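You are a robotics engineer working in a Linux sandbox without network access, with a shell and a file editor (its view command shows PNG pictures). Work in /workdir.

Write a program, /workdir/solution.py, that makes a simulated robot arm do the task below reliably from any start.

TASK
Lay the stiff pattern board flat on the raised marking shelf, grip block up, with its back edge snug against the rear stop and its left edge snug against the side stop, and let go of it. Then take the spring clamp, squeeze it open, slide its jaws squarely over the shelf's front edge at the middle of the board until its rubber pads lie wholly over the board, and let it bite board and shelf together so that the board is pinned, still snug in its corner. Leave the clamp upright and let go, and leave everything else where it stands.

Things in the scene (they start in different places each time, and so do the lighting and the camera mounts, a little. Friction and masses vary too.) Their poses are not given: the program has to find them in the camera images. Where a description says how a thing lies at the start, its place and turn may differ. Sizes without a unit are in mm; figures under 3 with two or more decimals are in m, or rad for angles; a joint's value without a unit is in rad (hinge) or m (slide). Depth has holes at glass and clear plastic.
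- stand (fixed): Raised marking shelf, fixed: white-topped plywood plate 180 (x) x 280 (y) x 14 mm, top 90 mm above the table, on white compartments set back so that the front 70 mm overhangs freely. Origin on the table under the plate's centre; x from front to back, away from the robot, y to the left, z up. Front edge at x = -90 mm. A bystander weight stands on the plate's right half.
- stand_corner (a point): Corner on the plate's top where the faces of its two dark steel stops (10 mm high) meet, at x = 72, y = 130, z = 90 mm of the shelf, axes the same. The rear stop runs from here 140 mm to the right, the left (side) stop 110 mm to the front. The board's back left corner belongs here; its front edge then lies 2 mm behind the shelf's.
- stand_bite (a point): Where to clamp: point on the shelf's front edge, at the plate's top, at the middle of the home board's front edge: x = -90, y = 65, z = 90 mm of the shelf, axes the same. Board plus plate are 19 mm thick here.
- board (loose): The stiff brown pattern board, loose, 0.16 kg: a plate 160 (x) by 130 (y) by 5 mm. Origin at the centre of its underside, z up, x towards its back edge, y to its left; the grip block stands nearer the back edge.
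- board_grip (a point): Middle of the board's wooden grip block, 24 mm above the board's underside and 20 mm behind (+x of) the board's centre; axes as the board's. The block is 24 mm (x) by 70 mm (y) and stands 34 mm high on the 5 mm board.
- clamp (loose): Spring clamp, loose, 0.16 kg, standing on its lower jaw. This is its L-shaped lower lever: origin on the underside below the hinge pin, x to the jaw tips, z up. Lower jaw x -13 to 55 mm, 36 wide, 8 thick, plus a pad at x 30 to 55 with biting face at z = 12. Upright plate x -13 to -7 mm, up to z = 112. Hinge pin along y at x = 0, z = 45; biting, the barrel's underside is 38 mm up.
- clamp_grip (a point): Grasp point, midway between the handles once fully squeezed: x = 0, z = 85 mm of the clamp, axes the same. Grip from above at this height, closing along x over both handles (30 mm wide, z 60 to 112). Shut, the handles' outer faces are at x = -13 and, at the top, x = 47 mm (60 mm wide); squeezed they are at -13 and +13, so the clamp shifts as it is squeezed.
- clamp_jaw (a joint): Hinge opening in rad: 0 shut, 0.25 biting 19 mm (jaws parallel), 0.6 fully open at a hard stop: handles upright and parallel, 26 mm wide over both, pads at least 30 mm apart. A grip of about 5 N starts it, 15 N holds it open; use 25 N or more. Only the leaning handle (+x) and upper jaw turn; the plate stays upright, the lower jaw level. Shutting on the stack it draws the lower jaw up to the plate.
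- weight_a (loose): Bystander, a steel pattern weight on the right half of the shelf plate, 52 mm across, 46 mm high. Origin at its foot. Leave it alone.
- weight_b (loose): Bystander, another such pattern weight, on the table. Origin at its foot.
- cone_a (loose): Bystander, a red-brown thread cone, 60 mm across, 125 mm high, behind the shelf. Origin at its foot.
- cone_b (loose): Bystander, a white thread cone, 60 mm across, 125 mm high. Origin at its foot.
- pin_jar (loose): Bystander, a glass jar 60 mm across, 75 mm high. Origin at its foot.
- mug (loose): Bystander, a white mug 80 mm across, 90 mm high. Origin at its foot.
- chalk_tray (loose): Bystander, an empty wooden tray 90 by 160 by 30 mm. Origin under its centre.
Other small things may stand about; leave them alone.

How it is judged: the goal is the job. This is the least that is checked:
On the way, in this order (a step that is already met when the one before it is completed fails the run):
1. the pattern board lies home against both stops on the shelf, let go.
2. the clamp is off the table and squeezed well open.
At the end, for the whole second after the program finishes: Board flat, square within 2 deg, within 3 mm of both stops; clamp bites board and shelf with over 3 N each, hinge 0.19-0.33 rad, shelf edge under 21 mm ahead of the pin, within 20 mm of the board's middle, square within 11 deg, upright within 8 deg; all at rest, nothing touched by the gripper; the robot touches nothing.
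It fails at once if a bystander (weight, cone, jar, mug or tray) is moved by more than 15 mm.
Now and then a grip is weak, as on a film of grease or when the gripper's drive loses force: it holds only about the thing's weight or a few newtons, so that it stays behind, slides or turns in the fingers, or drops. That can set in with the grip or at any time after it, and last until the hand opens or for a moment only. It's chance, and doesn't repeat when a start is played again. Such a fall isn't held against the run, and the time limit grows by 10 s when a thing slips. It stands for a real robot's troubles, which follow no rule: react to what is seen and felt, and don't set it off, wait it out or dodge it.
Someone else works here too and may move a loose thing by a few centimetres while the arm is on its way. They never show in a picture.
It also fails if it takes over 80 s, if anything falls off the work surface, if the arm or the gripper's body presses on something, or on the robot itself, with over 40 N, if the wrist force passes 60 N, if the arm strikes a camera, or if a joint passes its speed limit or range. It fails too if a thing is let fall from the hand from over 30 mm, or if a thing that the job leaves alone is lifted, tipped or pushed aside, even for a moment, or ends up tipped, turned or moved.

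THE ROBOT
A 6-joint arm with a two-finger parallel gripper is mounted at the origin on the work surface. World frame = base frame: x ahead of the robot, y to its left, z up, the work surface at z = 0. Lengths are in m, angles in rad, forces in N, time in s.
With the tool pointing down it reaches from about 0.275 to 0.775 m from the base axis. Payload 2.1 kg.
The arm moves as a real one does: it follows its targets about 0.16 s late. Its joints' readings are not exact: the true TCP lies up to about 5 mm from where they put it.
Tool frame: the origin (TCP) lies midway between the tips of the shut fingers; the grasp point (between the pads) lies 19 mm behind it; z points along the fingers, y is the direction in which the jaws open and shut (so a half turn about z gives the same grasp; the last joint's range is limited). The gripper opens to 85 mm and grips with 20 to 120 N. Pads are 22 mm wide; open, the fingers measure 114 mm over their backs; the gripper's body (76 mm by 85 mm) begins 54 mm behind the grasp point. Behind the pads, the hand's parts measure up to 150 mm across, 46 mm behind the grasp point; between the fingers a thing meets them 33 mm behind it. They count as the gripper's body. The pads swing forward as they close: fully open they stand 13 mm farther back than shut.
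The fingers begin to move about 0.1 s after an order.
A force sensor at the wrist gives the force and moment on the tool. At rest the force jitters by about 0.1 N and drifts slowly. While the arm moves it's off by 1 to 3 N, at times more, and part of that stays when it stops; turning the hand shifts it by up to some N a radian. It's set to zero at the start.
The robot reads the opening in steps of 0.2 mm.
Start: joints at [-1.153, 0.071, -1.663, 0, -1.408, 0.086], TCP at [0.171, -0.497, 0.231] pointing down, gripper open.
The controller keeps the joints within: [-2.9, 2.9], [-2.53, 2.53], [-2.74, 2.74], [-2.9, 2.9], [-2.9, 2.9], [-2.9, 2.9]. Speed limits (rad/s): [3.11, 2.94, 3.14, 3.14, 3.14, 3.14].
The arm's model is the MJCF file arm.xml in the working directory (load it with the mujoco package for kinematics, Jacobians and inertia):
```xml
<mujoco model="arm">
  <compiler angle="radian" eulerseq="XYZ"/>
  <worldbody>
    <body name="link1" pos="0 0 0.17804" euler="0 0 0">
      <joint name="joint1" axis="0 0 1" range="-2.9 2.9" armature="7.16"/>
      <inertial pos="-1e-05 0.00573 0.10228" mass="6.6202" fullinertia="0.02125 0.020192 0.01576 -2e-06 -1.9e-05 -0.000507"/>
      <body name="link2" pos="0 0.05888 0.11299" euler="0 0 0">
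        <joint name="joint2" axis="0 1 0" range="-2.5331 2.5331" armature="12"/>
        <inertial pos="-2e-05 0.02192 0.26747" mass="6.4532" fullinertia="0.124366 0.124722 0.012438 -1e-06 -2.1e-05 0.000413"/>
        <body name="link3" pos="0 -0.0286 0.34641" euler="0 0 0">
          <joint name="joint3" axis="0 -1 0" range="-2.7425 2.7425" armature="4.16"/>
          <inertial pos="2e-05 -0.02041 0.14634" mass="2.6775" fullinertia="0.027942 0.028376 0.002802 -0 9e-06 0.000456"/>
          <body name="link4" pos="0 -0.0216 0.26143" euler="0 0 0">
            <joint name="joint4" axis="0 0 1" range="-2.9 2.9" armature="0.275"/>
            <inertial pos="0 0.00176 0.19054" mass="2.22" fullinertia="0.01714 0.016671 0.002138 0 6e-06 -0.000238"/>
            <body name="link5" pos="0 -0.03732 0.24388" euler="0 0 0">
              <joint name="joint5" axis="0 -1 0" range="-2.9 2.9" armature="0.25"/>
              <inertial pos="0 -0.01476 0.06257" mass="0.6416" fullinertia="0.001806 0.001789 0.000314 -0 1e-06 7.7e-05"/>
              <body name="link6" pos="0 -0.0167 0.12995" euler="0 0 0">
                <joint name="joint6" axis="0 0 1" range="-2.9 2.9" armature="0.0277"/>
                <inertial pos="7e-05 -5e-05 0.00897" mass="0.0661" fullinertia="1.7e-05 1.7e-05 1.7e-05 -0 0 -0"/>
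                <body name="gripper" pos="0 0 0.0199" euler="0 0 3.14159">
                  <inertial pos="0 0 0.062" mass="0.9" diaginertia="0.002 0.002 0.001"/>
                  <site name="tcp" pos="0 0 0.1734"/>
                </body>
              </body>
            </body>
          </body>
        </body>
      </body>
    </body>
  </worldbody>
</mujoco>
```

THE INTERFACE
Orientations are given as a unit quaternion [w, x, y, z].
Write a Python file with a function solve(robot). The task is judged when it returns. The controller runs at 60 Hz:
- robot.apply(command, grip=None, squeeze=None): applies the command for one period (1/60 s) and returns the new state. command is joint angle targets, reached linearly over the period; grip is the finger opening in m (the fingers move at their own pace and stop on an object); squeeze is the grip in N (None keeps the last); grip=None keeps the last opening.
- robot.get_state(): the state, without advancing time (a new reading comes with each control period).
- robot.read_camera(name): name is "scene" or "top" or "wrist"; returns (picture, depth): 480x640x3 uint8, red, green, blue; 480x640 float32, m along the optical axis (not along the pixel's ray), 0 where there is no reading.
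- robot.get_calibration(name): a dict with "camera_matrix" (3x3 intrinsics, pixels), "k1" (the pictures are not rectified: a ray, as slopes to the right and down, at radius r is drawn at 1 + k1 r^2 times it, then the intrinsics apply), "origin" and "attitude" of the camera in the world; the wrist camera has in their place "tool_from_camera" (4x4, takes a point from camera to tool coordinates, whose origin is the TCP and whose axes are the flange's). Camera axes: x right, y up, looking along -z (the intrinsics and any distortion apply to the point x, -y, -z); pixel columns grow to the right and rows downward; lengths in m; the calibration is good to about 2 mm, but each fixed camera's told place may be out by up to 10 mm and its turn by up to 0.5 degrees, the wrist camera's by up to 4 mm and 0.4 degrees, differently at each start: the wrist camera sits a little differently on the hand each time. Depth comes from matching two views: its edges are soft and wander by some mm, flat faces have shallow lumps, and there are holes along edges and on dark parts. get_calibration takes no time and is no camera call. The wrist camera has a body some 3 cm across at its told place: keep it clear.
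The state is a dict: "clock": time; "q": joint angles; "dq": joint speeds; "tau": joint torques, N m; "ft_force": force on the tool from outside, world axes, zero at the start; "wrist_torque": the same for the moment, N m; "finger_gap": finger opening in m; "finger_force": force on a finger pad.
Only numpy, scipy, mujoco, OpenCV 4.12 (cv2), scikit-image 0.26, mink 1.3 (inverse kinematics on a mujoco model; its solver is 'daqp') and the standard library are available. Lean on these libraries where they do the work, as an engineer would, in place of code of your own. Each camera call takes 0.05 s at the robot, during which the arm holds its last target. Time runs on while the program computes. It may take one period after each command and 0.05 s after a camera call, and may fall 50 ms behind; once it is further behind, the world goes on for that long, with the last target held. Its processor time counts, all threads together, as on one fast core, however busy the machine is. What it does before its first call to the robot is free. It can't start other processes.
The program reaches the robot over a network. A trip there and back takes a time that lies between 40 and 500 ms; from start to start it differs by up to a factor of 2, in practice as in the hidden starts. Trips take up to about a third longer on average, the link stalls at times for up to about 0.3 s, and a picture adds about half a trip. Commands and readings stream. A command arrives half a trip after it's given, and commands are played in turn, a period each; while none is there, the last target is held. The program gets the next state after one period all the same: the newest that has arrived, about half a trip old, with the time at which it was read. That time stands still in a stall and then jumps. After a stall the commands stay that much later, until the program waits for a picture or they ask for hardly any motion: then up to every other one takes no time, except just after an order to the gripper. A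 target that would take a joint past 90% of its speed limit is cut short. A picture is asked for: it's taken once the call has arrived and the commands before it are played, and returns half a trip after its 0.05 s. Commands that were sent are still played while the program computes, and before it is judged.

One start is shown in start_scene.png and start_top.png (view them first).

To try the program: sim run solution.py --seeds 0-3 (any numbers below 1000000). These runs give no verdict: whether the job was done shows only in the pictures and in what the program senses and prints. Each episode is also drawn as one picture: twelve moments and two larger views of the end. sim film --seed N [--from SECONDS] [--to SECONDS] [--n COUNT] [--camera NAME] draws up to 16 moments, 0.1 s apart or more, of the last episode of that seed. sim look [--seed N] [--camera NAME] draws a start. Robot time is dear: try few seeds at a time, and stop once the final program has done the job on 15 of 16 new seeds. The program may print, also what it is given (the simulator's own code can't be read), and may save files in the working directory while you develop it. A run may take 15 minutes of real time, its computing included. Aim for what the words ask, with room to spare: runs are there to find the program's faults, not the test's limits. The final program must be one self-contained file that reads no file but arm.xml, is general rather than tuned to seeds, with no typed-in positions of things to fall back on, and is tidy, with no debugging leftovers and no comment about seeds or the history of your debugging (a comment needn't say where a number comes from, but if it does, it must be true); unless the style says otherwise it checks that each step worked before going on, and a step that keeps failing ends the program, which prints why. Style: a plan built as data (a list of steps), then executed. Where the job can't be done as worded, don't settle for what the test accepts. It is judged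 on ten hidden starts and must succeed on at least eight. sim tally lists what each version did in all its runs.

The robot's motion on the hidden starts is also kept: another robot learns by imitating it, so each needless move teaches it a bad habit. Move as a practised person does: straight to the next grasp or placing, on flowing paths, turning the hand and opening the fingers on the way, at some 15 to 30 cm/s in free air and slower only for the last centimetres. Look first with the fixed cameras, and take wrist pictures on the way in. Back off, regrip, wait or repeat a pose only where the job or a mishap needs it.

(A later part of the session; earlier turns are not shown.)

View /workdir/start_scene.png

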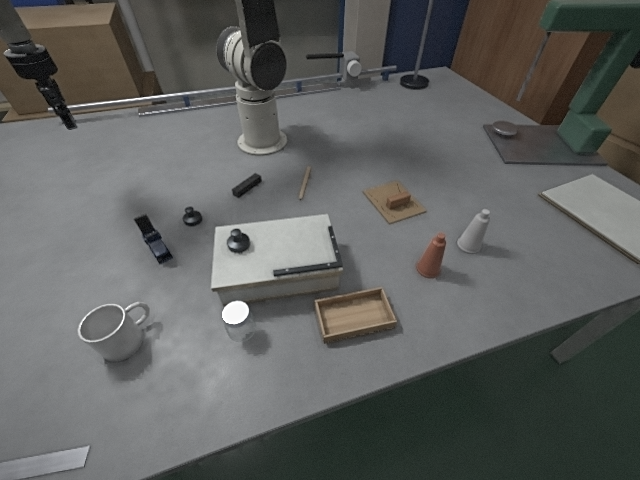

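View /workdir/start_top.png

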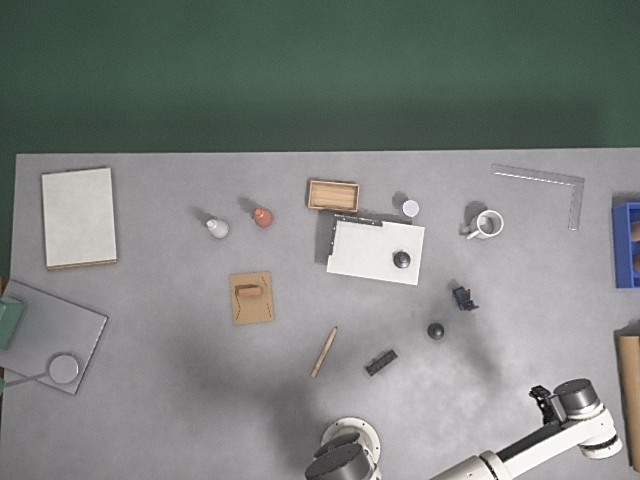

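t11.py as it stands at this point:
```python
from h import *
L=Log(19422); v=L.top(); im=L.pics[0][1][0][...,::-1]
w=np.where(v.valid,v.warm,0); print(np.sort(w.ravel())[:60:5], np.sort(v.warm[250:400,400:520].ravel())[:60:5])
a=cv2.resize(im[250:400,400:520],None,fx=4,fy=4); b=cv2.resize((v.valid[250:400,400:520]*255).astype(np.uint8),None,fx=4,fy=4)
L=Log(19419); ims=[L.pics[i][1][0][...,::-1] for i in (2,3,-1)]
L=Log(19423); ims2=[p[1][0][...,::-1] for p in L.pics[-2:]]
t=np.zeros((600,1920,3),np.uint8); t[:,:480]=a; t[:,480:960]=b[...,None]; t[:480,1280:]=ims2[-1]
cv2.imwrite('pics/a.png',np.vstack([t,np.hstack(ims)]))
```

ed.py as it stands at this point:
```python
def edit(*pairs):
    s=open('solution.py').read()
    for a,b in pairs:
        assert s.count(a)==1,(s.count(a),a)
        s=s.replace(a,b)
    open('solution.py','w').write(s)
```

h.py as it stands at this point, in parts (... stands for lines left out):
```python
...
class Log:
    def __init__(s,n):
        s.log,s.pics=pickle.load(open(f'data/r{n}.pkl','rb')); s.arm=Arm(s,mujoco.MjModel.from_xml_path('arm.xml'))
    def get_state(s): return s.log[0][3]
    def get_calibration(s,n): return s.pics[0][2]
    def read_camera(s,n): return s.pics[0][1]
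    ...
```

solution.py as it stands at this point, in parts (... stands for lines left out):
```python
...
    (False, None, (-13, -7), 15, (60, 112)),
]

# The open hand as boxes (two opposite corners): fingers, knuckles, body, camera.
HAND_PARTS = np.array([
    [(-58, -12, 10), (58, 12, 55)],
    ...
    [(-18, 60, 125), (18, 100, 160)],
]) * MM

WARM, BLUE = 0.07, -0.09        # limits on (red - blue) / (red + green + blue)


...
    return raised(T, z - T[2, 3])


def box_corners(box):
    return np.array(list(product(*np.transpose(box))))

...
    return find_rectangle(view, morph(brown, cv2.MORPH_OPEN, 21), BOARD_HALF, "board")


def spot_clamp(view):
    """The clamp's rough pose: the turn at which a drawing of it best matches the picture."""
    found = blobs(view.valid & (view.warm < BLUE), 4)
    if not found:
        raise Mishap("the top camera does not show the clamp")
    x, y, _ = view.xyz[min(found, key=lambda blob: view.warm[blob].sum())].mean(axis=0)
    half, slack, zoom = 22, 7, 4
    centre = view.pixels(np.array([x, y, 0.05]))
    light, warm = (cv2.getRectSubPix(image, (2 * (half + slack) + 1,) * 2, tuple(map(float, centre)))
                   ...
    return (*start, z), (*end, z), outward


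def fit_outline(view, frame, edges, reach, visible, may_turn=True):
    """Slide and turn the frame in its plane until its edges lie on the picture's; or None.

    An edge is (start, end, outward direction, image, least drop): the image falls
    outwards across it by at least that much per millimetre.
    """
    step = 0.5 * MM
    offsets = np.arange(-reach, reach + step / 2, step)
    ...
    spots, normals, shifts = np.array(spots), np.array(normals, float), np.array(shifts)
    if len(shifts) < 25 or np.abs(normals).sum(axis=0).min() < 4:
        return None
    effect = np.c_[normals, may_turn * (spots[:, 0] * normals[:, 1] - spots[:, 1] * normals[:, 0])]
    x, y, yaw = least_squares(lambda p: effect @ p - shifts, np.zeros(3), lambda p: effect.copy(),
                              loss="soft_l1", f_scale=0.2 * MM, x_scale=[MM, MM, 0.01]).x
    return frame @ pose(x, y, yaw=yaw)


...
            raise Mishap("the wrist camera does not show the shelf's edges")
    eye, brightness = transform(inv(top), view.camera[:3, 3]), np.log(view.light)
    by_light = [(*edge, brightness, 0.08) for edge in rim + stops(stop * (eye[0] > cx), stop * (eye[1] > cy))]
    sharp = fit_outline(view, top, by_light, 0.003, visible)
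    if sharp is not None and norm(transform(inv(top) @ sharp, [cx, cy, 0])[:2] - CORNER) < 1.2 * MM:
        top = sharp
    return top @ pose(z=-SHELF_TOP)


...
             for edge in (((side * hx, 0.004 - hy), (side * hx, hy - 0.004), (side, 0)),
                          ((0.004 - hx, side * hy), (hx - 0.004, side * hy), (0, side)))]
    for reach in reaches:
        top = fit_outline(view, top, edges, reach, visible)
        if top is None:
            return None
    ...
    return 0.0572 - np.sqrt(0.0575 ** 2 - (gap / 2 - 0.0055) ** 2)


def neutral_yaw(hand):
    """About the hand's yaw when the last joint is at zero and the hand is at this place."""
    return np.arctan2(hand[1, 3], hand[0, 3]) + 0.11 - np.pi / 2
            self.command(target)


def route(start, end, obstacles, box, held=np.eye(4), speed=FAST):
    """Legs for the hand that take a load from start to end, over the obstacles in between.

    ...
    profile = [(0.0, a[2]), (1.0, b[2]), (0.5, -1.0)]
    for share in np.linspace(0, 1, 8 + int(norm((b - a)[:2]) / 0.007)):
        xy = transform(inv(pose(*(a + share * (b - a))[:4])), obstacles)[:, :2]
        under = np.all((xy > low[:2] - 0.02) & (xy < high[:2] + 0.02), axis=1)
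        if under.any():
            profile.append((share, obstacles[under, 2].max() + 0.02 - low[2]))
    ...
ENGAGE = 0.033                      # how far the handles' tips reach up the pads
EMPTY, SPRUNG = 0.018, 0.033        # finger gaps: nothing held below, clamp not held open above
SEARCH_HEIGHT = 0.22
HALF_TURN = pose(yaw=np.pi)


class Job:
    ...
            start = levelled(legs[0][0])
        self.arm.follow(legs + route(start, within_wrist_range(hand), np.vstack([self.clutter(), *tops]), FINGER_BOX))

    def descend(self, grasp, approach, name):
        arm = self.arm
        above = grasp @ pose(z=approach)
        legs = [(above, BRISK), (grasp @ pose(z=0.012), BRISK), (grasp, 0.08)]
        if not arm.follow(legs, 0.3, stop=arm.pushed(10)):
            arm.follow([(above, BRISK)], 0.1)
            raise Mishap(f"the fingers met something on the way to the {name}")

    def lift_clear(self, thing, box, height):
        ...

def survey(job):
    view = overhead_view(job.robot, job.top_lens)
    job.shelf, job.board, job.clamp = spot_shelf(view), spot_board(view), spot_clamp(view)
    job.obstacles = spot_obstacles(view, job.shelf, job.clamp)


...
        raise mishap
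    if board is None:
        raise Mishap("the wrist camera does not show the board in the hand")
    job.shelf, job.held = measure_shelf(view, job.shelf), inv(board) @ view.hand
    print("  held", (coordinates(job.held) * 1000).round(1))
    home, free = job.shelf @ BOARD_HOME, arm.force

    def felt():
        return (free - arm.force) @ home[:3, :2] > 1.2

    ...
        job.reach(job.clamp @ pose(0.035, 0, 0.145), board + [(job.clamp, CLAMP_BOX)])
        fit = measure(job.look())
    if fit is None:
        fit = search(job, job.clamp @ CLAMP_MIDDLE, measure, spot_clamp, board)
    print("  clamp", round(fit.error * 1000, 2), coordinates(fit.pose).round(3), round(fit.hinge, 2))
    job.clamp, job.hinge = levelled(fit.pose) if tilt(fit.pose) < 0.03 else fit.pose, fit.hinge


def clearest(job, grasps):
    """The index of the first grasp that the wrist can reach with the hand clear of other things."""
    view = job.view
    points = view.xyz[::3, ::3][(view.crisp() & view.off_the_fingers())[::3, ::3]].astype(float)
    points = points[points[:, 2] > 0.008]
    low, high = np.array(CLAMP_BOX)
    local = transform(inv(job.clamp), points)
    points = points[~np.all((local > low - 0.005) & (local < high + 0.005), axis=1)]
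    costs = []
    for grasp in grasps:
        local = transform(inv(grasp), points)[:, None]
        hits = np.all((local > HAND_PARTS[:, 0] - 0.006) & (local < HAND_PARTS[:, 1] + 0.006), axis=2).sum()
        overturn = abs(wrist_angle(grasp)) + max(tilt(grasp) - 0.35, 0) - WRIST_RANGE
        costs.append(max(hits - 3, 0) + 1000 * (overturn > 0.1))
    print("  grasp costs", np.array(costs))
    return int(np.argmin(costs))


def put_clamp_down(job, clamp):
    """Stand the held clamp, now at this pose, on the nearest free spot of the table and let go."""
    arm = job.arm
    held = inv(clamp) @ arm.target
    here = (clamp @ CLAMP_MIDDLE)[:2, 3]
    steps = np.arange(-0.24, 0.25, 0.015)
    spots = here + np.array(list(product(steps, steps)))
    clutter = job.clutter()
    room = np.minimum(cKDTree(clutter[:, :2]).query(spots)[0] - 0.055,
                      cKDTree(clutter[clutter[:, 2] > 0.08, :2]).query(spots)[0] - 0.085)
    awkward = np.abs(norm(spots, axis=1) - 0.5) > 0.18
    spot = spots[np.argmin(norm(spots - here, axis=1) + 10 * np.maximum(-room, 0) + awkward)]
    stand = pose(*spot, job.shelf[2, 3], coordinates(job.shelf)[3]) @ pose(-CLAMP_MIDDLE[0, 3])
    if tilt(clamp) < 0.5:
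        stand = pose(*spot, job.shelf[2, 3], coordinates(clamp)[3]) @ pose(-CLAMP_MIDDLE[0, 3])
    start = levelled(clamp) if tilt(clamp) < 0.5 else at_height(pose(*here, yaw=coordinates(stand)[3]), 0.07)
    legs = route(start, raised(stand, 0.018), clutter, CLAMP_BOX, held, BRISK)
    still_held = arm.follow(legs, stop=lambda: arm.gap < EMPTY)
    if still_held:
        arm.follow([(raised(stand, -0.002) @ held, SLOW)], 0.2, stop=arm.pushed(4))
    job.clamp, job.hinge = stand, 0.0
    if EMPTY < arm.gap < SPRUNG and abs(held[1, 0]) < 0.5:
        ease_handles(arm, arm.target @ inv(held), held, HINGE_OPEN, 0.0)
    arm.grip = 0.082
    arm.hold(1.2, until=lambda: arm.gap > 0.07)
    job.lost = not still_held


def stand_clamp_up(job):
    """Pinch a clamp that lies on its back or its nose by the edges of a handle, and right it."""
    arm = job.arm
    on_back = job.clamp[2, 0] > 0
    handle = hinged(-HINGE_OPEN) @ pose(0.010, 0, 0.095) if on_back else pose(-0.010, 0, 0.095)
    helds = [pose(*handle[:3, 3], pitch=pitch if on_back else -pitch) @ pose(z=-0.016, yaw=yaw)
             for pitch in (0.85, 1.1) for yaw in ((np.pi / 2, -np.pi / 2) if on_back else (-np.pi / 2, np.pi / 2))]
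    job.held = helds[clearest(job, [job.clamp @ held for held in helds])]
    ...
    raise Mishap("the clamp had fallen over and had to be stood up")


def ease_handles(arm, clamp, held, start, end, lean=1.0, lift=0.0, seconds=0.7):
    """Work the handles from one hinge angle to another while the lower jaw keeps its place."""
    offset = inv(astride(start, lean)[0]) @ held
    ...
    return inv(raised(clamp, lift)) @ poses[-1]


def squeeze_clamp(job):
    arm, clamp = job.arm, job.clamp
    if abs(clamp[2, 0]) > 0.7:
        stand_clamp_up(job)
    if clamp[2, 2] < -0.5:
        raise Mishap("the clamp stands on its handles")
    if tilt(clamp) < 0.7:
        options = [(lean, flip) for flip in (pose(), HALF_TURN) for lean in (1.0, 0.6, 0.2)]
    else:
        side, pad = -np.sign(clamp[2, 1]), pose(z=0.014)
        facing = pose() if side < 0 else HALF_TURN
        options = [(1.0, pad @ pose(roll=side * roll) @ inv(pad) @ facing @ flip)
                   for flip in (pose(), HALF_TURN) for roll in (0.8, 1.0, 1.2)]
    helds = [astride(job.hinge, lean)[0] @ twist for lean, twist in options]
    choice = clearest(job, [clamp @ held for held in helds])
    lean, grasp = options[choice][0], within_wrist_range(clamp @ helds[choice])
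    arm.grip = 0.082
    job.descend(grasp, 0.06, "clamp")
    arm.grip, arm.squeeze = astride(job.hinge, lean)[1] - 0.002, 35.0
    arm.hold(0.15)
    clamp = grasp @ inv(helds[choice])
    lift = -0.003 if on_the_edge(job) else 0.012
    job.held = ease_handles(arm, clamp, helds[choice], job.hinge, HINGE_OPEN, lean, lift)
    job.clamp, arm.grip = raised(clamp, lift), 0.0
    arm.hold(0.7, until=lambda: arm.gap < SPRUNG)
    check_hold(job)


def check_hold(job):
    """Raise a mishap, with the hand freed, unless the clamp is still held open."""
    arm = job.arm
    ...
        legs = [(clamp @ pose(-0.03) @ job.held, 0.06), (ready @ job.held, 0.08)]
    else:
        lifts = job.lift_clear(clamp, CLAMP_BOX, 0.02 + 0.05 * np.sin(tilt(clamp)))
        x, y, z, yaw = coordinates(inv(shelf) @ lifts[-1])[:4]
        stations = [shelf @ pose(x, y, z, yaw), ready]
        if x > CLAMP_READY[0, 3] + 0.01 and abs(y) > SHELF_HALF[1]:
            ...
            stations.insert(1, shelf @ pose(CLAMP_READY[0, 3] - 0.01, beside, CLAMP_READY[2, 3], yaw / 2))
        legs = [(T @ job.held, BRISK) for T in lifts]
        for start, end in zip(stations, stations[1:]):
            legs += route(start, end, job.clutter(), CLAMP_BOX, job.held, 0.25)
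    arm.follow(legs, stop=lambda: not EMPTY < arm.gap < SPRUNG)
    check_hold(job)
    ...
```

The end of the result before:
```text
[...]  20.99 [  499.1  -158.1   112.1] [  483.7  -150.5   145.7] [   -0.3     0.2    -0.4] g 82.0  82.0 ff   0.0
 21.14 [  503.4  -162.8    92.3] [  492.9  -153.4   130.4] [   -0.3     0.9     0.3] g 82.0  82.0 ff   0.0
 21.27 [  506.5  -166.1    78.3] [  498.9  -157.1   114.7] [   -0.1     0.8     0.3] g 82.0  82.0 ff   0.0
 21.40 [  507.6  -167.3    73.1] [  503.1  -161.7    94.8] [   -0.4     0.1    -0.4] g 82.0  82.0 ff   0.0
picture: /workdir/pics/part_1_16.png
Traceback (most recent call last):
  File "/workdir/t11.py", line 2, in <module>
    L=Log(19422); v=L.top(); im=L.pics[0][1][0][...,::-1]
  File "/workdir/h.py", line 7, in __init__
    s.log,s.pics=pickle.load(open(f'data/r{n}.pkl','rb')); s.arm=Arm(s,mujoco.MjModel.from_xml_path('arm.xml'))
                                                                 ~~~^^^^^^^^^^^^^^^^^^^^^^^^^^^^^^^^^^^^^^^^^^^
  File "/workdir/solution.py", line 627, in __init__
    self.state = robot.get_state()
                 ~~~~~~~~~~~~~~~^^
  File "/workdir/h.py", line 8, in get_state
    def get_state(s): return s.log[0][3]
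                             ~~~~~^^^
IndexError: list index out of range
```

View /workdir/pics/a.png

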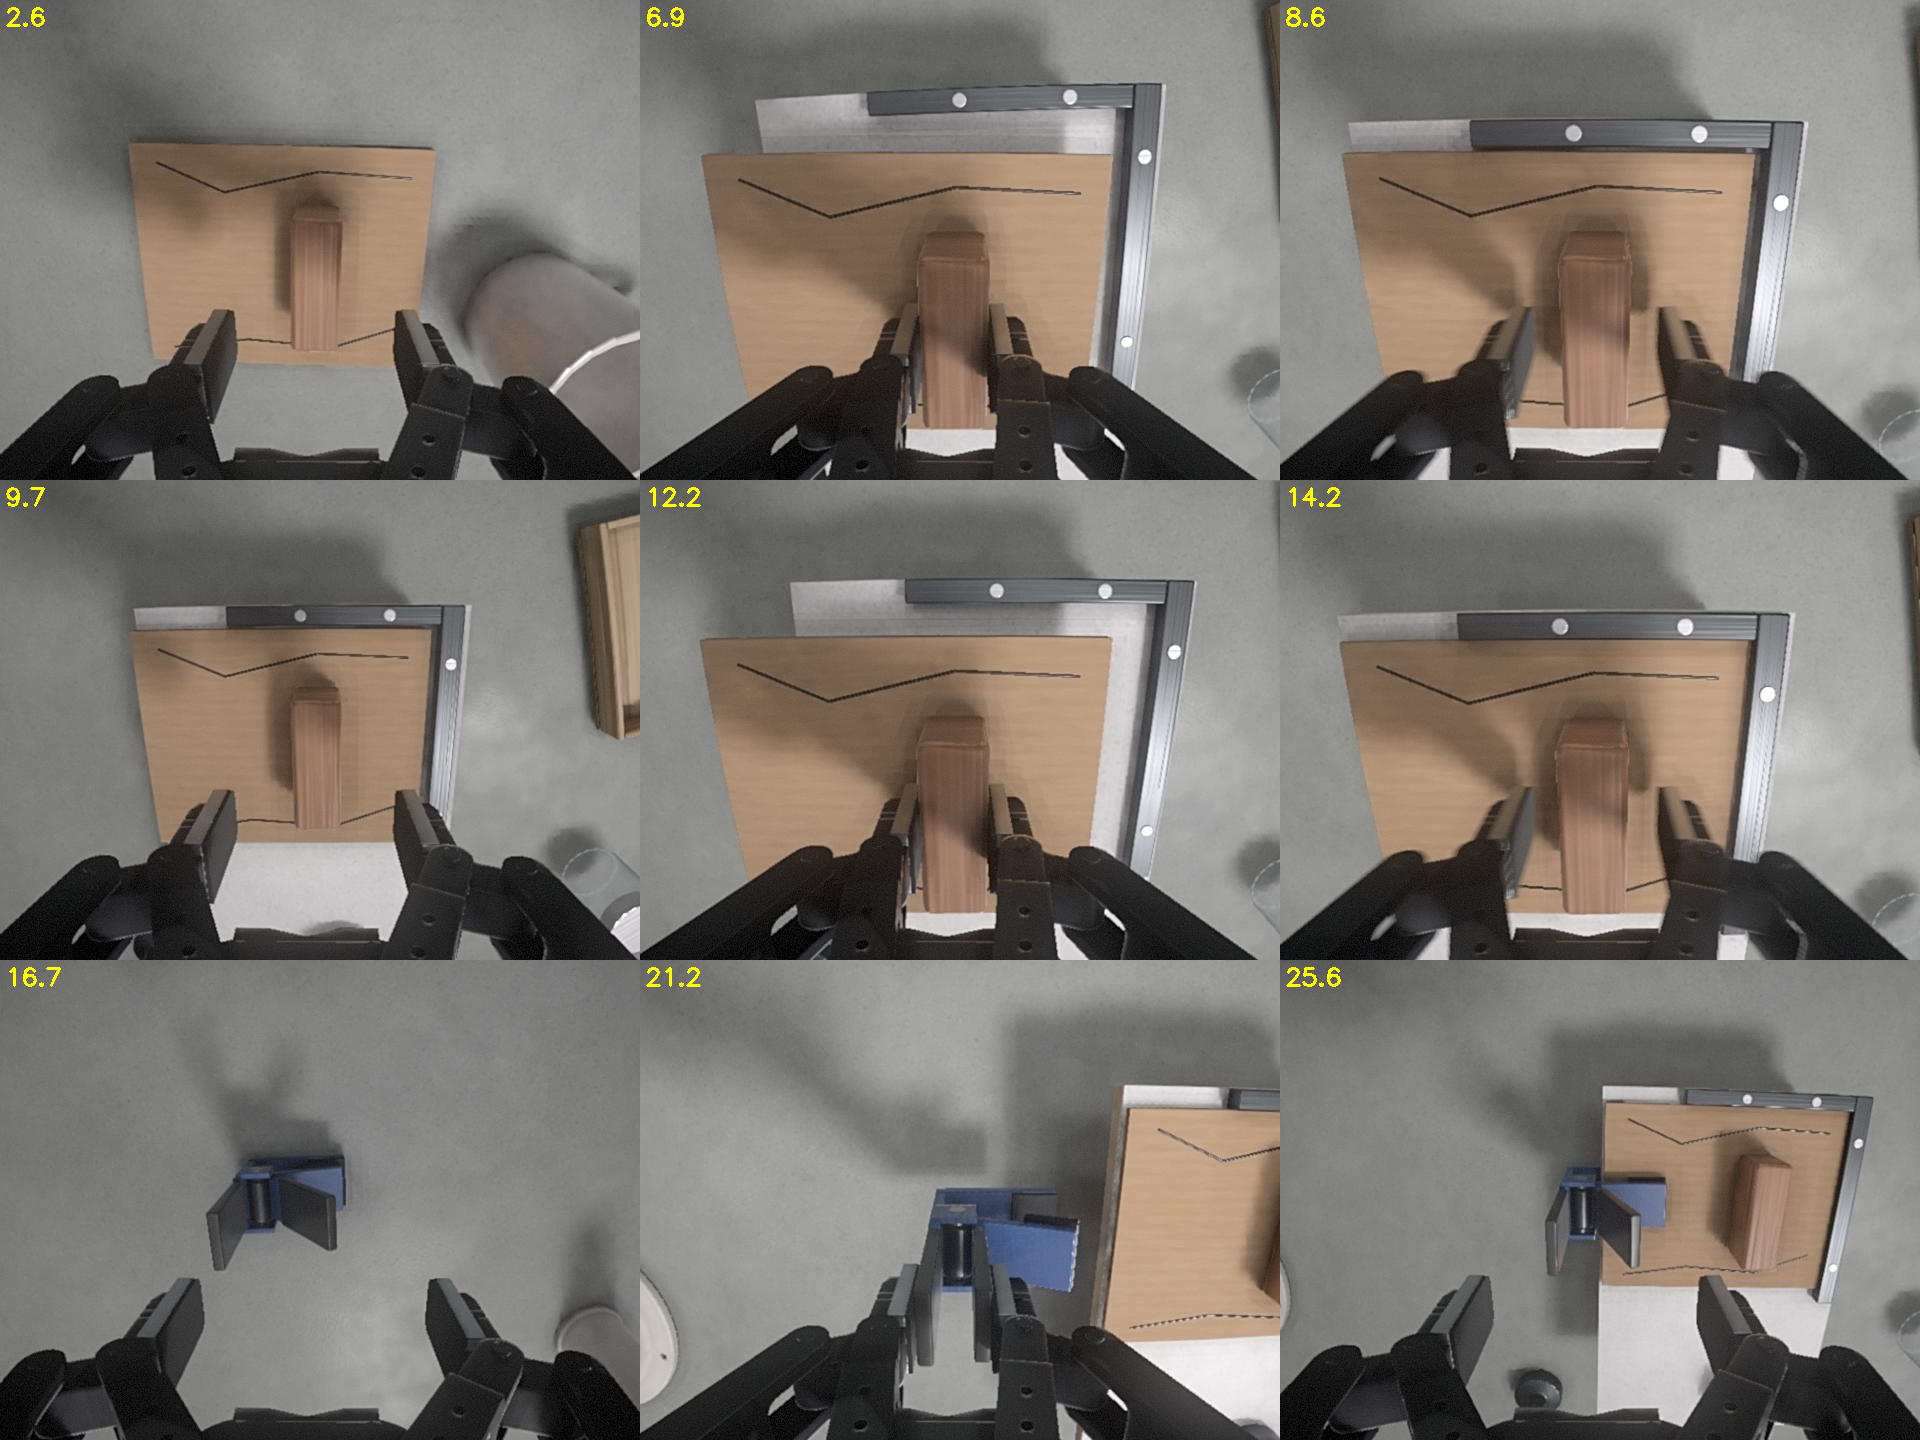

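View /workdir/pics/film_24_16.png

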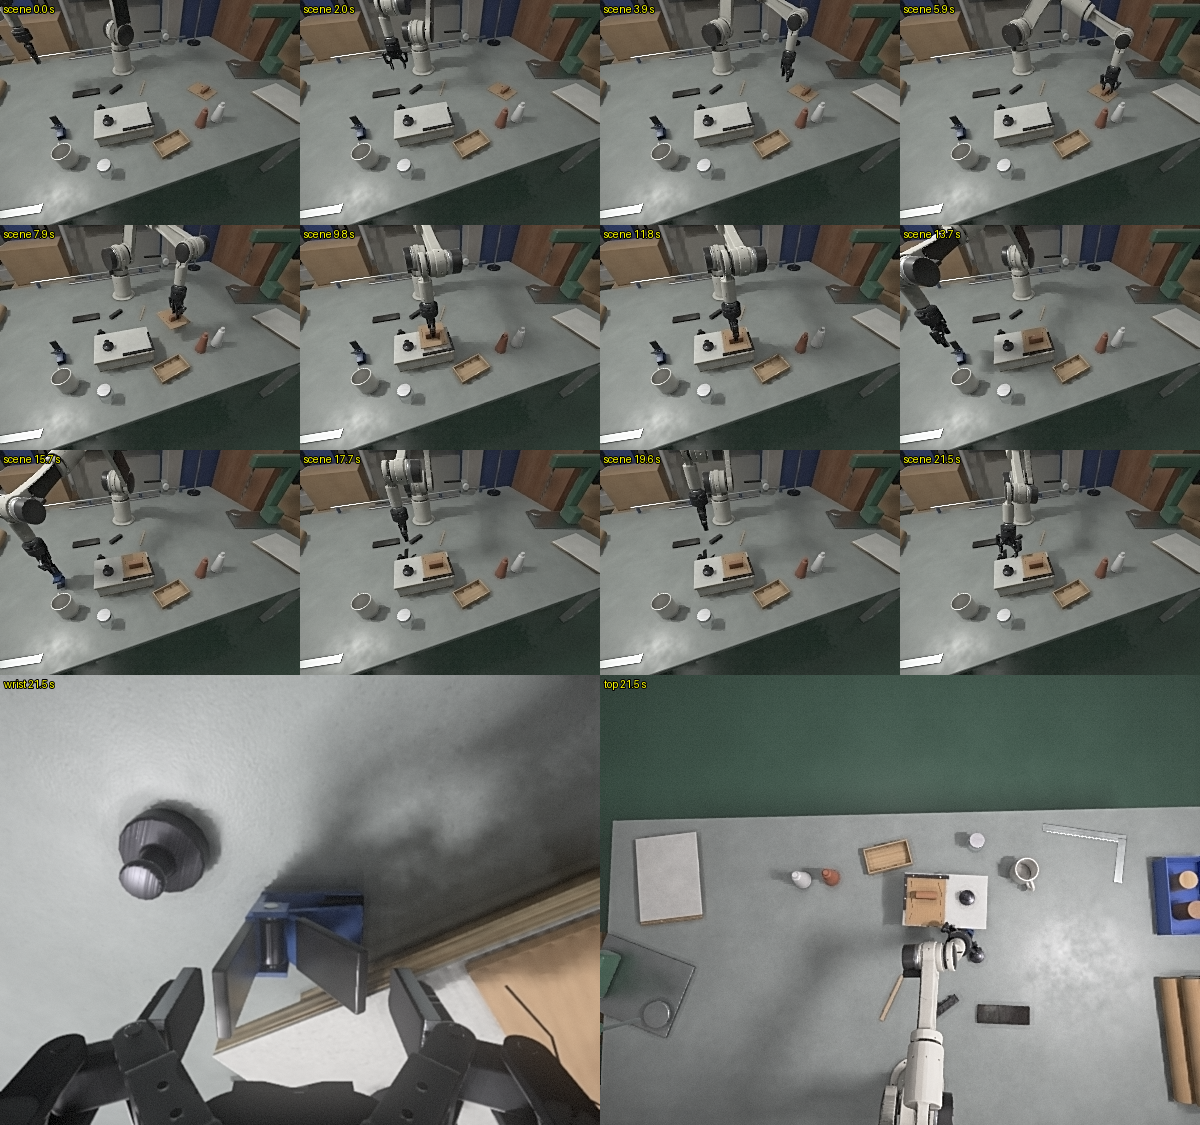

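```bash
cd /workdir; sed -i 's/return s.log\[0\]\[3\]/return s.pics[0][3]/' h.py; cat >> t11.py <<'E'
orig=cur.fit_outline
def fo(*a,**k):
    r=orig(*a,**k); print('   ',None if r is None else coordinates(r)); return r
cur.fit_outline=fo
L=Log(19419); sh=spot_shelf(L.top()); v,H,p=L.view(2); sh=measure_shelf(v,sh); track_board(v,H@inv(BOARD_GRASP)); print(coordinates(H))
for i in (3,-2,-1): v,H,p=L.view(i); track_board(v,sh@BOARD_HOME)
E
python t11.py
```

View /workdir/pics/a.png

```text
[-0.0846 -0.0812 -0.0803 -0.078  -0.0744 -0.0717 -0.0696 -0.0665 -0.0599 -0.0576 -0.0567 -0.0529] [-0.0158 -0.0134 -0.0128 -0.0124 -0.0119 -0.0113 -0.0109 -0.0103 -0.01   -0.0096 -0.0092 -0.0087]
    [ 0.6086  0.0583  0.0961 -0.1361 -0.0004 -0.0004]
    [ 0.6086  0.0584  0.0961 -0.1373 -0.0004 -0.0004]
    [ 0.6084  0.0577  0.0961 -0.1412 -0.0004 -0.0004]
    [ 0.5761  0.1139  0.1208 -0.159   0.0008  0.0015]
    [ 0.5761  0.1139  0.1208 -0.159   0.0008  0.0015]
[ 0.595   0.1128  0.1316 -0.1552 -0.0008  0.0002]
    [ 0.6118  0.1244  0.1011 -0.1202 -0.0012 -0.0015]
    [ 0.6117  0.1244  0.1011 -0.1202 -0.0012 -0.0015]
    [ 0.6116  0.1255  0.1017 -0.1277 -0.0035  0.0021]
    [ 0.6116  0.1256  0.1017 -0.1287 -0.0034  0.0021]
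    [ 0.6103  0.1249  0.1011 -0.1337 -0.0001 -0.0011]
    [ 0.6103  0.125   0.1011 -0.1339 -0.0001 -0.0011]
```

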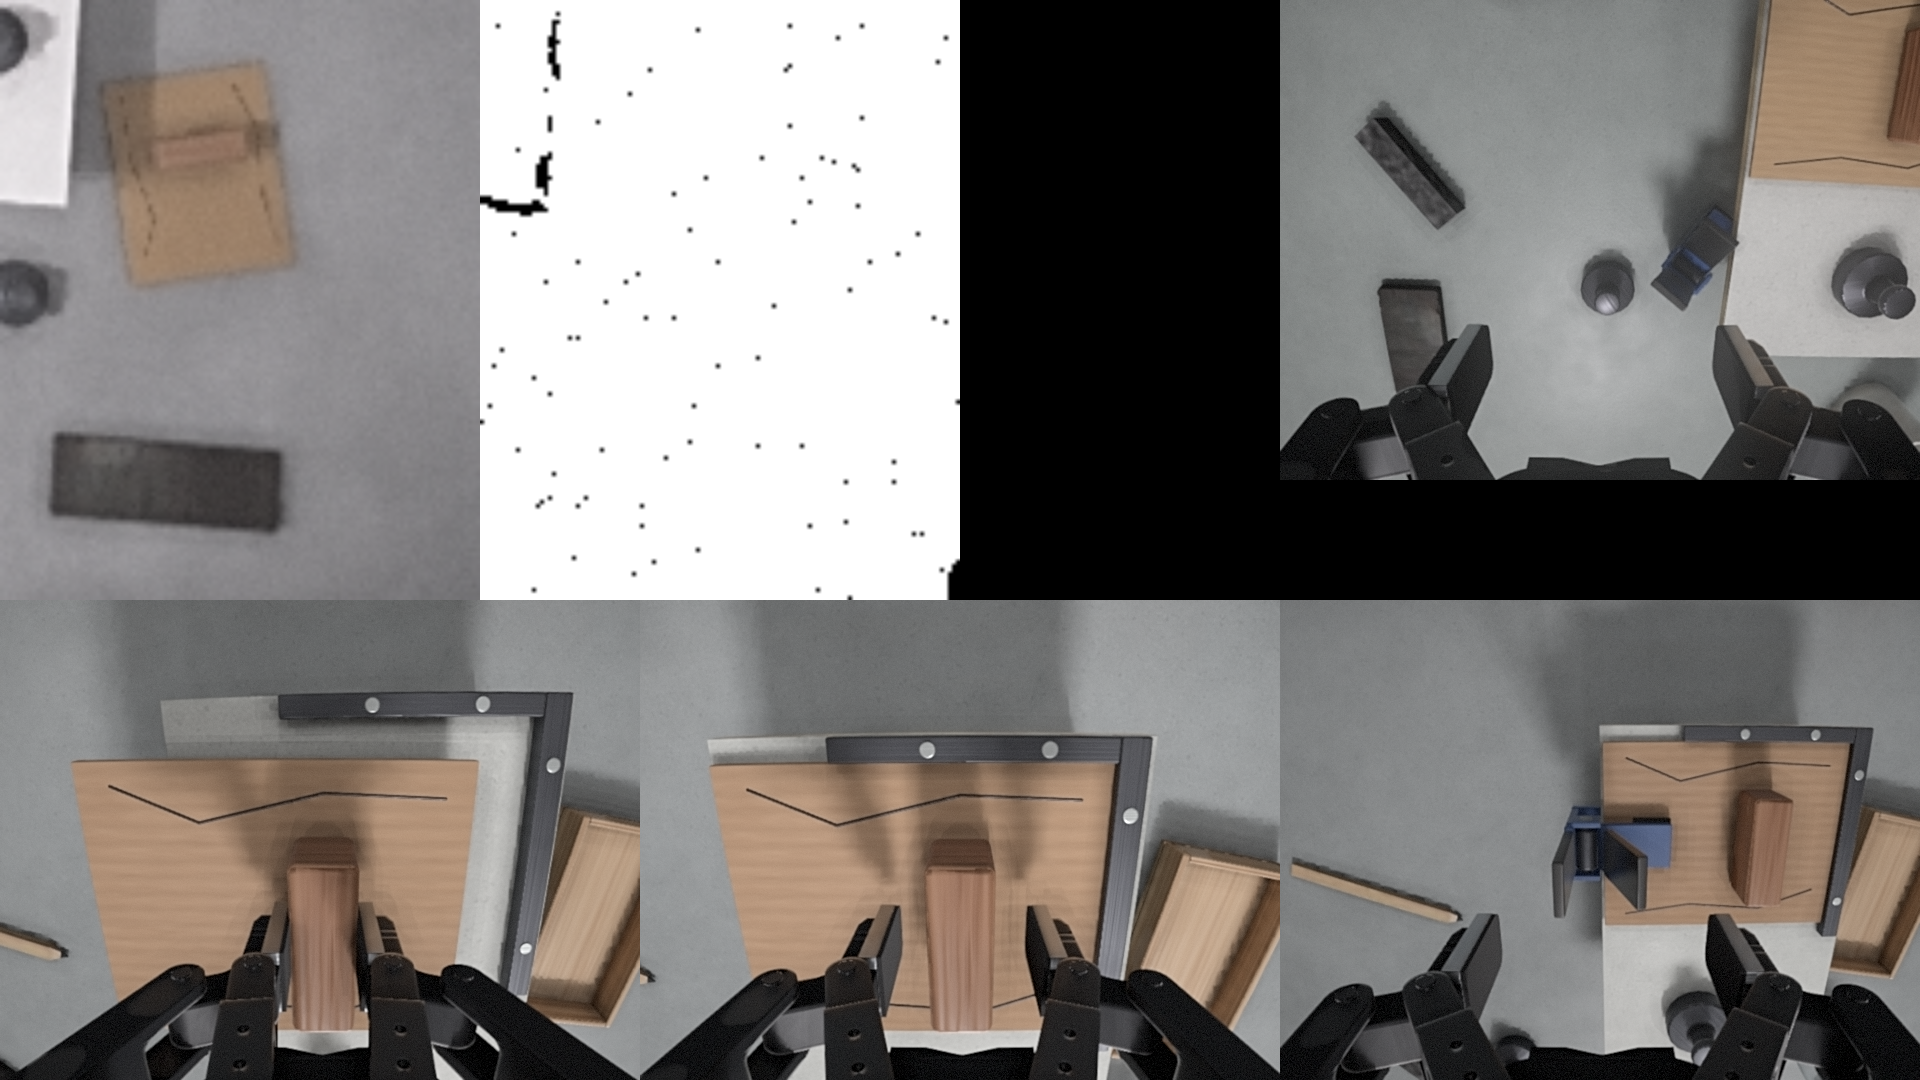

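```bash
cd /workdir; python - <<'E'
from ed import edit
s=open('solution.py').read()
a=s.index("def clearest("); b=s.index("def put_clamp_down")
c=s.index("def stand_clamp_up"); d=s.index("def ease_handles")
e=s.index("def squeeze_clamp"); f=s.index("def check_hold")
edit((s[a:b],'''def clearest(job, grasps):
    """The first of these grasps on the clamp that leaves the hand room, else the one with most.

    Returns it with that room, as judged from the latest wrist picture.
    """
    view = job.view
    points = view.xyz[::4, ::4][(view.crisp() & view.off_the_fingers())[::4, ::4]].astype(float)
    points = points[points[:, 2] > job.shelf[2, 3] + 0.005]
    points = points[norm(transform(inv(job.clamp @ CLAMP_MIDDLE), points), axis=1) < 0.25]
    points = points[CLAMP.misfit(job.clamp, job.hinge, points, np.zeros(len(points))) > 0.007]
    best = (-np.inf, None)
    for grasp in grasps:
        hand, parts = job.clamp @ grasp.held, hand_parts(grasp.opening)
        overturn = abs(wrist_angle(hand)) + max(tilt(hand) - 0.35, 0) - WRIST_RANGE
        if overturn > 0.1 or tilt(hand) > 1.0:
            continue
        local = transform(inv(hand), points)[:, None]
        outside = np.maximum(parts[:, 0] - local, local - parts[:, 1]).max(axis=2).min(axis=1)
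        lowest = transform(hand, np.vstack([box_corners(part) for part in parts]))[:, 2].min()
        room = min([lowest - job.shelf[2, 3] + 0.003, *np.sort(outside)[2:3]])
        if room > ROOM:
            return room, grasp
        best = max(best, (room, grasp), key=lambda option: option[0])
    return best


def squeezing_grasps(clamp, hinge):
    """Grasps over both handles: from above, or slantwise if the clamp lies on its side."""
    if tilt(clamp) < 0.7:
        return [Grasp(astride(hinge, lean)[0] @ flip, opening, lean) for flip in (pose(), HALF_TURN)
                for lean, opening in ((1.0, 0.082), (0.7, 0.078), (0.3, 0.074))]
    side, pad = -np.sign(clamp[2, 1]), pose(z=0.014)
    camera_up = pose() if side < 0 else HALF_TURN
    return [Grasp(astride(hinge)[0] @ pad @ pose(roll=side * roll) @ inv(pad) @ camera_up @ flip, 0.080, 1.0)
            for flip in (pose(), HALF_TURN) for roll in (0.8, 1.0)]


def pinching_grasps(clamp):
    """Grasps on one handle, by its faces or its edges, the most upright first."""
    fixed = pose(-0.010, 0, 0.098)
    leaning = hinged(-HINGE_OPEN) @ pose(0.010, 0, 0.098)
    grasps = []
    for slant, flip in product((0, 0.5, -0.5, 0.9, -0.9), (pose(), HALF_TURN)):
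        on_pads = pose(z=-0.011) @ flip
        grasps.append(Grasp(fixed @ pose(roll=slant) @ on_pads, 0.026, None))
        handle = pose(*leaning[:3, 3]) if slant > 0 else fixed
        if abs(slant) > 0.6:
            grasps.append(Grasp(handle @ pose(pitch=slant) @ pose(yaw=np.pi / 2) @ on_pads, 0.052, None))
    return sorted(grasps, key=lambda grasp: round(tilt(clamp @ grasp.held), 1) - 0.1 * (clamp @ grasp.held)[2, 1])


'''),
(s[c:d],'''def move_clamp_clear(job, grasp):
    """Pinch a clamp whose handles cannot be straddled where it is, and stand it on a free spot."""
    arm = job.arm
    arm.grip, arm.squeeze = 0.0, 70.0
    arm.hold(1.2, until=lambda: arm.state["finger_force"] > 30)
    lifts = job.lift_clear(job.clamp, CLAMP_BOX, 0.015 + 0.06 * np.sin(tilt(job.clamp)))
    arm.follow([(T @ grasp.held, 0.10) for T in lifts])
    put_clamp_down(job, lifts[-1], pinched=grasp)


'''),
(s[e:f],'''def squeeze_clamp(job):
    arm = job.arm
    room, grasp = clearest(job, squeezing_grasps(job.clamp, job.hinge))
    if room < MM and not on_the_edge(job):
        room, grasp = max((room, grasp), clearest(job, pinching_grasps(job.clamp)), key=lambda option: option[0])
    print("  room", room, grasp and grasp[1:])
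    if room < -ROOM:
        raise Mishap("the hand has no room to get at the clamp")
    hand = within_wrist_range(job.clamp @ grasp.held)
    arm.grip = grasp.opening
    job.descend(hand, 0.06 if grasp.lean else 0.04, "clamp", wary=room < ROOM)
    if grasp.lean is None:
        move_clamp_clear(job, grasp)
        raise Mishap("the clamp first had to be stood on a free spot")
    arm.grip, arm.squeeze = astride(job.hinge, grasp.lean)[1] - 0.002, 35.0
    arm.hold(0.15)
    clamp, lift = hand @ inv(grasp.held), -0.003 if on_the_edge(job) else 0.012
    job.held = ease_handles(arm, clamp, grasp.held, job.hinge, HINGE_OPEN, grasp.lean, lift)
    job.clamp, arm.grip = raised(clamp, lift), 0.0
    arm.hold(0.7, until=lambda: arm.gap < SPRUNG)
    check_hold(job)


'''),
(s[s.index("# The open hand as boxes"):s.index("WARM, BLUE =")],""),
("def neutral_yaw(hand):",'''def hand_parts(gap):
    """The hand as boxes (two opposite corners each): fingers, knuckles, body, camera."""
    fingers, knuckles = gap / 2 + 0.015, 0.062 + 0.16 * gap
    return np.array([[(-fingers, -0.012, pad_setback(gap)), (fingers, 0.012, 0.055)],
                     [(-knuckles, -0.020, 0.052), (knuckles, 0.020, 0.090)],
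                     [(-0.043, -0.038, 0.073), (0.043, 0.038, 0.250)],
                     [(-0.018, 0.060, 0.125), (0.018, 0.100, 0.250)]])


def neutral_yaw(hand):'''),
("HALF_TURN = pose(yaw=np.pi)\n","""ROOM = 0.005                        # the clearance that lets the hand go in at full pace
HALF_TURN = pose(yaw=np.pi)

# The hand in the clamp's frame, the finger gap to come in with, and the lean (None for a pinch).
Grasp = namedtuple("Grasp", "held opening lean")
"""),
('''    def descend(self, grasp, approach, name):
        arm = self.arm
        above = grasp @ pose(z=approach)
        legs = [(above, BRISK), (grasp @ pose(z=0.012), BRISK), (grasp, 0.08)]
        if not arm.follow(legs, 0.3, stop=arm.pushed(10)):
            arm.follow([(above, BRISK)], 0.1)
''','''    def descend(self, grasp, approach, name, wary=False):
        """Go in along the fingers; if wary, slowly enough to stop in time on a touch."""
        arm = self.arm
        above = grasp @ pose(z=approach)
        legs = [(above, BRISK), (grasp @ pose(z=0.012), BRISK), (grasp, 0.08)]
        if tilt(grasp) > 0.45:
            legs.insert(0, (grasp @ pose(z=0.15), FAST))
        if wary:
            arm.follow(legs[:-2], 0.3)
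            legs = [(grasp, 0.022)]
        if not arm.follow(legs, 0.3, stop=arm.pushed(5 if wary else 10)):
            arm.follow([(above, BRISK)], 0.1)
'''),
('''def put_clamp_down(job, clamp):''','''def put_clamp_down(job, clamp, pinched=None):'''),
('''    stand = pose(*spot, job.shelf[2, 3], coordinates(job.shelf)[3]) @ pose(-CLAMP_MIDDLE[0, 3])
    if tilt(clamp) < 0.5:
        stand = pose(*spot, job.shelf[2, 3], coordinates(clamp)[3]) @ pose(-CLAMP_MIDDLE[0, 3])
    start = levelled(clamp) if tilt(clamp) < 0.5 else at_height(pose(*here, yaw=coordinates(stand)[3]), 0.07)
    legs = route(start, raised(stand, 0.018), clutter, CLAMP_BOX, held, BRISK)
    still_held = arm.follow(legs, stop=lambda: arm.gap < EMPTY)
    if still_held:
        arm.follow([(raised(stand, -0.002) @ held, SLOW)], 0.2, stop=arm.pushed(4))
    job.clamp, job.hinge = stand, 0.0
    if EMPTY < arm.gap < SPRUNG and abs(held[1, 0]) < 0.5:
        ease_handles(arm, arm.target @ inv(held), held, HINGE_OPEN, 0.0)
    arm.grip = 0.082
    arm.hold(1.2, until=lambda: arm.gap > 0.07)
    job.lost = not still_held
''','''    start = uprighted(clamp)
    stand = pose(*spot, job.shelf[2, 3], coordinates(start)[3]) @ pose(-CLAMP_MIDDLE[0, 3])
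    legs = route(start, raised(stand, 0.018), clutter, CLAMP_BOX, held, BRISK, 0.012)
    job.lost = not arm.follow(legs, stop=lambda: arm.gap < (0.003 if pinched else EMPTY))
    if not job.lost:
        arm.follow([(raised(stand, -0.002) @ held, 0.025)], 0.2, stop=arm.pushed(4))
    job.clamp, job.hinge = arm.hand() @ inv(held) if job.lost else stand, 0.0
    if not pinched and EMPTY < arm.gap < SPRUNG:
        ease_handles(arm, arm.target @ inv(held), held, HINGE_OPEN, 0.0)
    arm.grip = pinched.opening if pinched else 0.082
    arm.hold(1.2, until=lambda: arm.gap > arm.grip - 0.012)
    arm.follow([(arm.target @ pose(z=0.04), BRISK)], 0.3)
'''),
("def box_corners(box):",'''def uprighted(T):
    """T stood upright by the least turn."""
    return onto_plane(T, T[:3, 3], np.array([0.0, 0.0, 1.0]))


def box_corners(box):'''),
("held=np.eye(4), speed=FAST):","held=np.eye(4), speed=FAST, margin=0.022):"),
("(xy > low[:2] - 0.02) & (xy < high[:2] + 0.02)","(xy > low[:2] - margin) & (xy < high[:2] + margin)"),
("CLAMP_BOX, job.held, 0.25)","CLAMP_BOX, job.held, 0.25, 0.012)"),
("        x, y, z, yaw = coordinates(inv(shelf) @ lifts[-1])[:4]","        x, y, z, yaw = coordinates(inv(shelf) @ uprighted(lifts[-1]))[:4]"),
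("    job.shelf, job.held = measure_shelf(view, job.shelf), inv(board) @ view.hand\n",
"""    shelf, job.held = measure_shelf(view, job.shelf), inv(board) @ view.hand
    top_camera_error = pose(*(shelf - job.shelf)[:2, 3])
    job.shelf, job.clamp = shelf, top_camera_error @ job.clamp
    job.obstacles = transform(top_camera_error, job.obstacles)
"""),
('''def spot_clamp(view):''','''def spot_clamp(view, shelf):'''),
('''    found = blobs(view.valid & (view.warm < BLUE), 4)
    if not found:
        raise Mishap("the top camera does not show the clamp")
    x, y, _ = view.xyz[min(found, key=lambda blob: view.warm[blob].sum())].mean(axis=0)
''','''    beside_shelf = np.any(np.abs(view.points_in(shelf)[..., :2]) > SHELF_HALF - 0.004, axis=2)
    bluish = view.valid & (view.warm < 0.35 * BLUE) & (beside_shelf | (view.warm < BLUE))
    dark = view.valid & (view.light < 0.7 * np.median(view.light[view.valid])) & beside_shelf
    tall = morph(dark & (view.xyz[..., 2] > 0.05), cv2.MORPH_DILATE, 9)
    evidence = cv2.GaussianBlur((bluish * view.warm ** 2 * (1 + 4 * tall)).astype(np.float32), (0, 0), 4)
    _, strength, _, (u, v) = cv2.minMaxLoc(evidence)
    if strength < 0.05 * BLUE ** 2:
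        raise Mishap("the top camera does not show the clamp")
    window = np.s_[max(v - 8, 0):v + 9, max(u - 8, 0):u + 9]
    x, y, _ = view.xyz[window][bluish[window]].mean(axis=0)
    print("  clamp evidence", strength / BLUE ** 2)
'''),
("""    job.shelf, job.board, job.clamp = spot_shelf(view), spot_board(view), spot_clamp(view)
""","""    job.shelf = spot_shelf(view)
    job.board, job.clamp = spot_board(view), spot_clamp(view, job.shelf)
"""),
("measure, spot_clamp, board)","measure, lambda view: spot_clamp(view, job.shelf), board)"),
("reach, visible, may_turn=True):","reach, visible, may_turn=True, may_swell=False):"),
('''    outwards across it by at least that much per millimetre.
''','''    outwards across it by at least that much per millimetre. With `may_swell` the
    whole outline may be drawn a little too large or too small.
'''),
('''    effect = np.c_[normals, may_turn * (spots[:, 0] * normals[:, 1] - spots[:, 1] * normals[:, 0])]
    x, y, yaw = least_squares(lambda p: effect @ p - shifts, np.zeros(3), lambda p: effect.copy(),
                              loss="soft_l1", f_scale=0.2 * MM, x_scale=[MM, MM, 0.01]).x
''','''    lever = spots[:, 0] * normals[:, 1] - spots[:, 1] * normals[:, 0]
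    effect = np.vstack([np.c_[normals, may_turn * lever, np.full(len(lever), may_swell)], [0, 0, 0, 2]])
    shifts = np.append(shifts, 0.0)
    x, y, yaw, _ = least_squares(lambda p: effect @ p - shifts, np.zeros(4), lambda p: effect.copy(),
                                 loss="soft_l1", f_scale=0.2 * MM, x_scale=[MM, MM, 0.01, MM]).x
'''),
("top = fit_outline(view, top, edges, reach, visible)","top = fit_outline(view, top, edges, reach, visible, may_swell=True)"),
('''    sharp = fit_outline(view, top, by_light, 0.003, visible)
    if sharp is not None and norm(transform(inv(top) @ sharp, [cx, cy, 0])[:2] - CORNER) < 1.2 * MM:
        top = sharp
    return top @ pose(z=-SHELF_TOP)''','''    sharp = fit_outline(view, top, by_depth + by_light, 0.004, visible)
    return (top if sharp is None else sharp) @ pose(z=-SHELF_TOP)'''),
)
E
cat > t12.py <<'E'
from h import *
import glob
for n in sorted(glob.glob('data/r*')):
    L=Log(n[6:-4]); tv=L.top(); sh=spot_shelf(tv); c=spot_clamp(tv,sh); print(n,coordinates(c)[[0,1,3]])
for n in (9882,9886,9885,9883,13978,13980,13984,13982,19419,21413):
    L=Log(n); sh=spot_shelf(L.top())
    N=len(L.pics); k=5 if n in (9885,13980,13982) else 3 if n==21413 else 2
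    v,H,p=L.view(k); sh=measure_shelf(v,sh); hd=coordinates(inv(track_board(v,H@inv(BOARD_GRASP)))@H)
    v,H,p=L.view(k+1); s2=track_shelf(v,sh); a=(coordinates(inv(s2@BOARD_HOME)@track_board(v,sh@BOARD_HOME))*1000).round(1); sh=s2
    v,H,p=L.view(N-1); s2=track_shelf(v,sh); print(n,(hd*1000).round(1)[[0,1,3]],a[[0,1,3]],(coordinates(inv(s2@BOARD_HOME)@track_board(v,sh@BOARD_HOME))*1000).round(1)[[0,1,3]])
E
python t12.py | paste -sd' ' | sed 's/  clamp/\nclamp/g; s/\] \([0-9]\)/]\n\1/g'
```

```text

clamp evidence 4.619628558924169 data/r13978.pkl [ 0.5595 -0.3116  0.    ] 
clamp evidence 5.140921307934655 data/r13980.pkl [ 0.4506  0.3398 -0.1047] 
clamp evidence 3.25081456038687 data/r13982.pkl [0.3852 0.4569 0.2094] 
clamp evidence 5.5730020926322466 data/r13984.pkl [ 0.3757  0.3254 -0.733 ] 
clamp evidence 4.862523925157241 data/r19419.pkl [ 0.4041 -0.4543  0.2094] 
clamp evidence 1.4969458182652793 data/r19422.pkl [0.5867 0.2958 0.1047] 
clamp evidence 7.2658167761049155 data/r19423.pkl [ 0.5214 -0.4298  0.1047] 
clamp evidence 5.758098430103726 data/r21413.pkl [0.545  0.3721 0.3142] 
clamp evidence 2.966909956784896 data/r21415.pkl [ 0.324  -0.3661  0.1047] 
clamp evidence 6.952484448750814 data/r7368.pkl [ 0.3854 -0.2981 -0.2094] 
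clamp evidence 7.073083133609207 data/r8233.pkl [ 0.3861 -0.2977 -0.2094] 
clamp evidence 7.0990396686542185 data/r8937.pkl [ 0.386  -0.2994 -0.2094] 
clamp evidence 6.27881720846082 data/r9882.pkl [ 0.4285 -0.3716 -0.4189] 
clamp evidence 6.682815283168981 data/r9883.pkl [ 0.4968 -0.4347  0.3142] 
clamp evidence 6.515162502541955 data/r9885.pkl [ 0.5669 -0.403   0.    ] 
clamp evidence 6.9132254079536155 data/r9886.pkl [ 0.3856 -0.2984 -0.2094]
9882 [18.2  1.1 -0.2] [0.6 0.  1.7] [-0.4 -0.2  1.9]
9886 [22.   1.4  2.7] [0.2 0.5 2.1] [-0.4  0.2  1.6]
9885 [18.7  0.1  3.9] [-0.3  0.1 -1. ] [ 0.2 -0.3 -1.5]
9883 [19.2  2.   3.6] [-0.4 -0.4 -4.3] [ 0.5 -0.5 -4.5]
13978 [21.9  3.   6.7] [0.5 0.2 0. ] [-0.2 -0.2 -1.4]
13980 [18.3 -0.7 -1.2] [0.8 0.2 1. ] [ 0.5 -0.4 -1.2]
13984 [18.5 -1.2  4. ] [ 0.4  0.1 -0.1] [-0.2  0.2  1.6]
13982 [22.9 -0.1  3.4] [0.6 0.8 3.7] [-0.9  0.4  3.6]
19419 [19.5  0.9  4.6] [0.7 0.9 1.6] [-1.1  0.8  1.9]
21413 [18.8 -0.3  3. ] [-0.4  0.1 -0.8] [-0.2 -0.2 -2.5]
```

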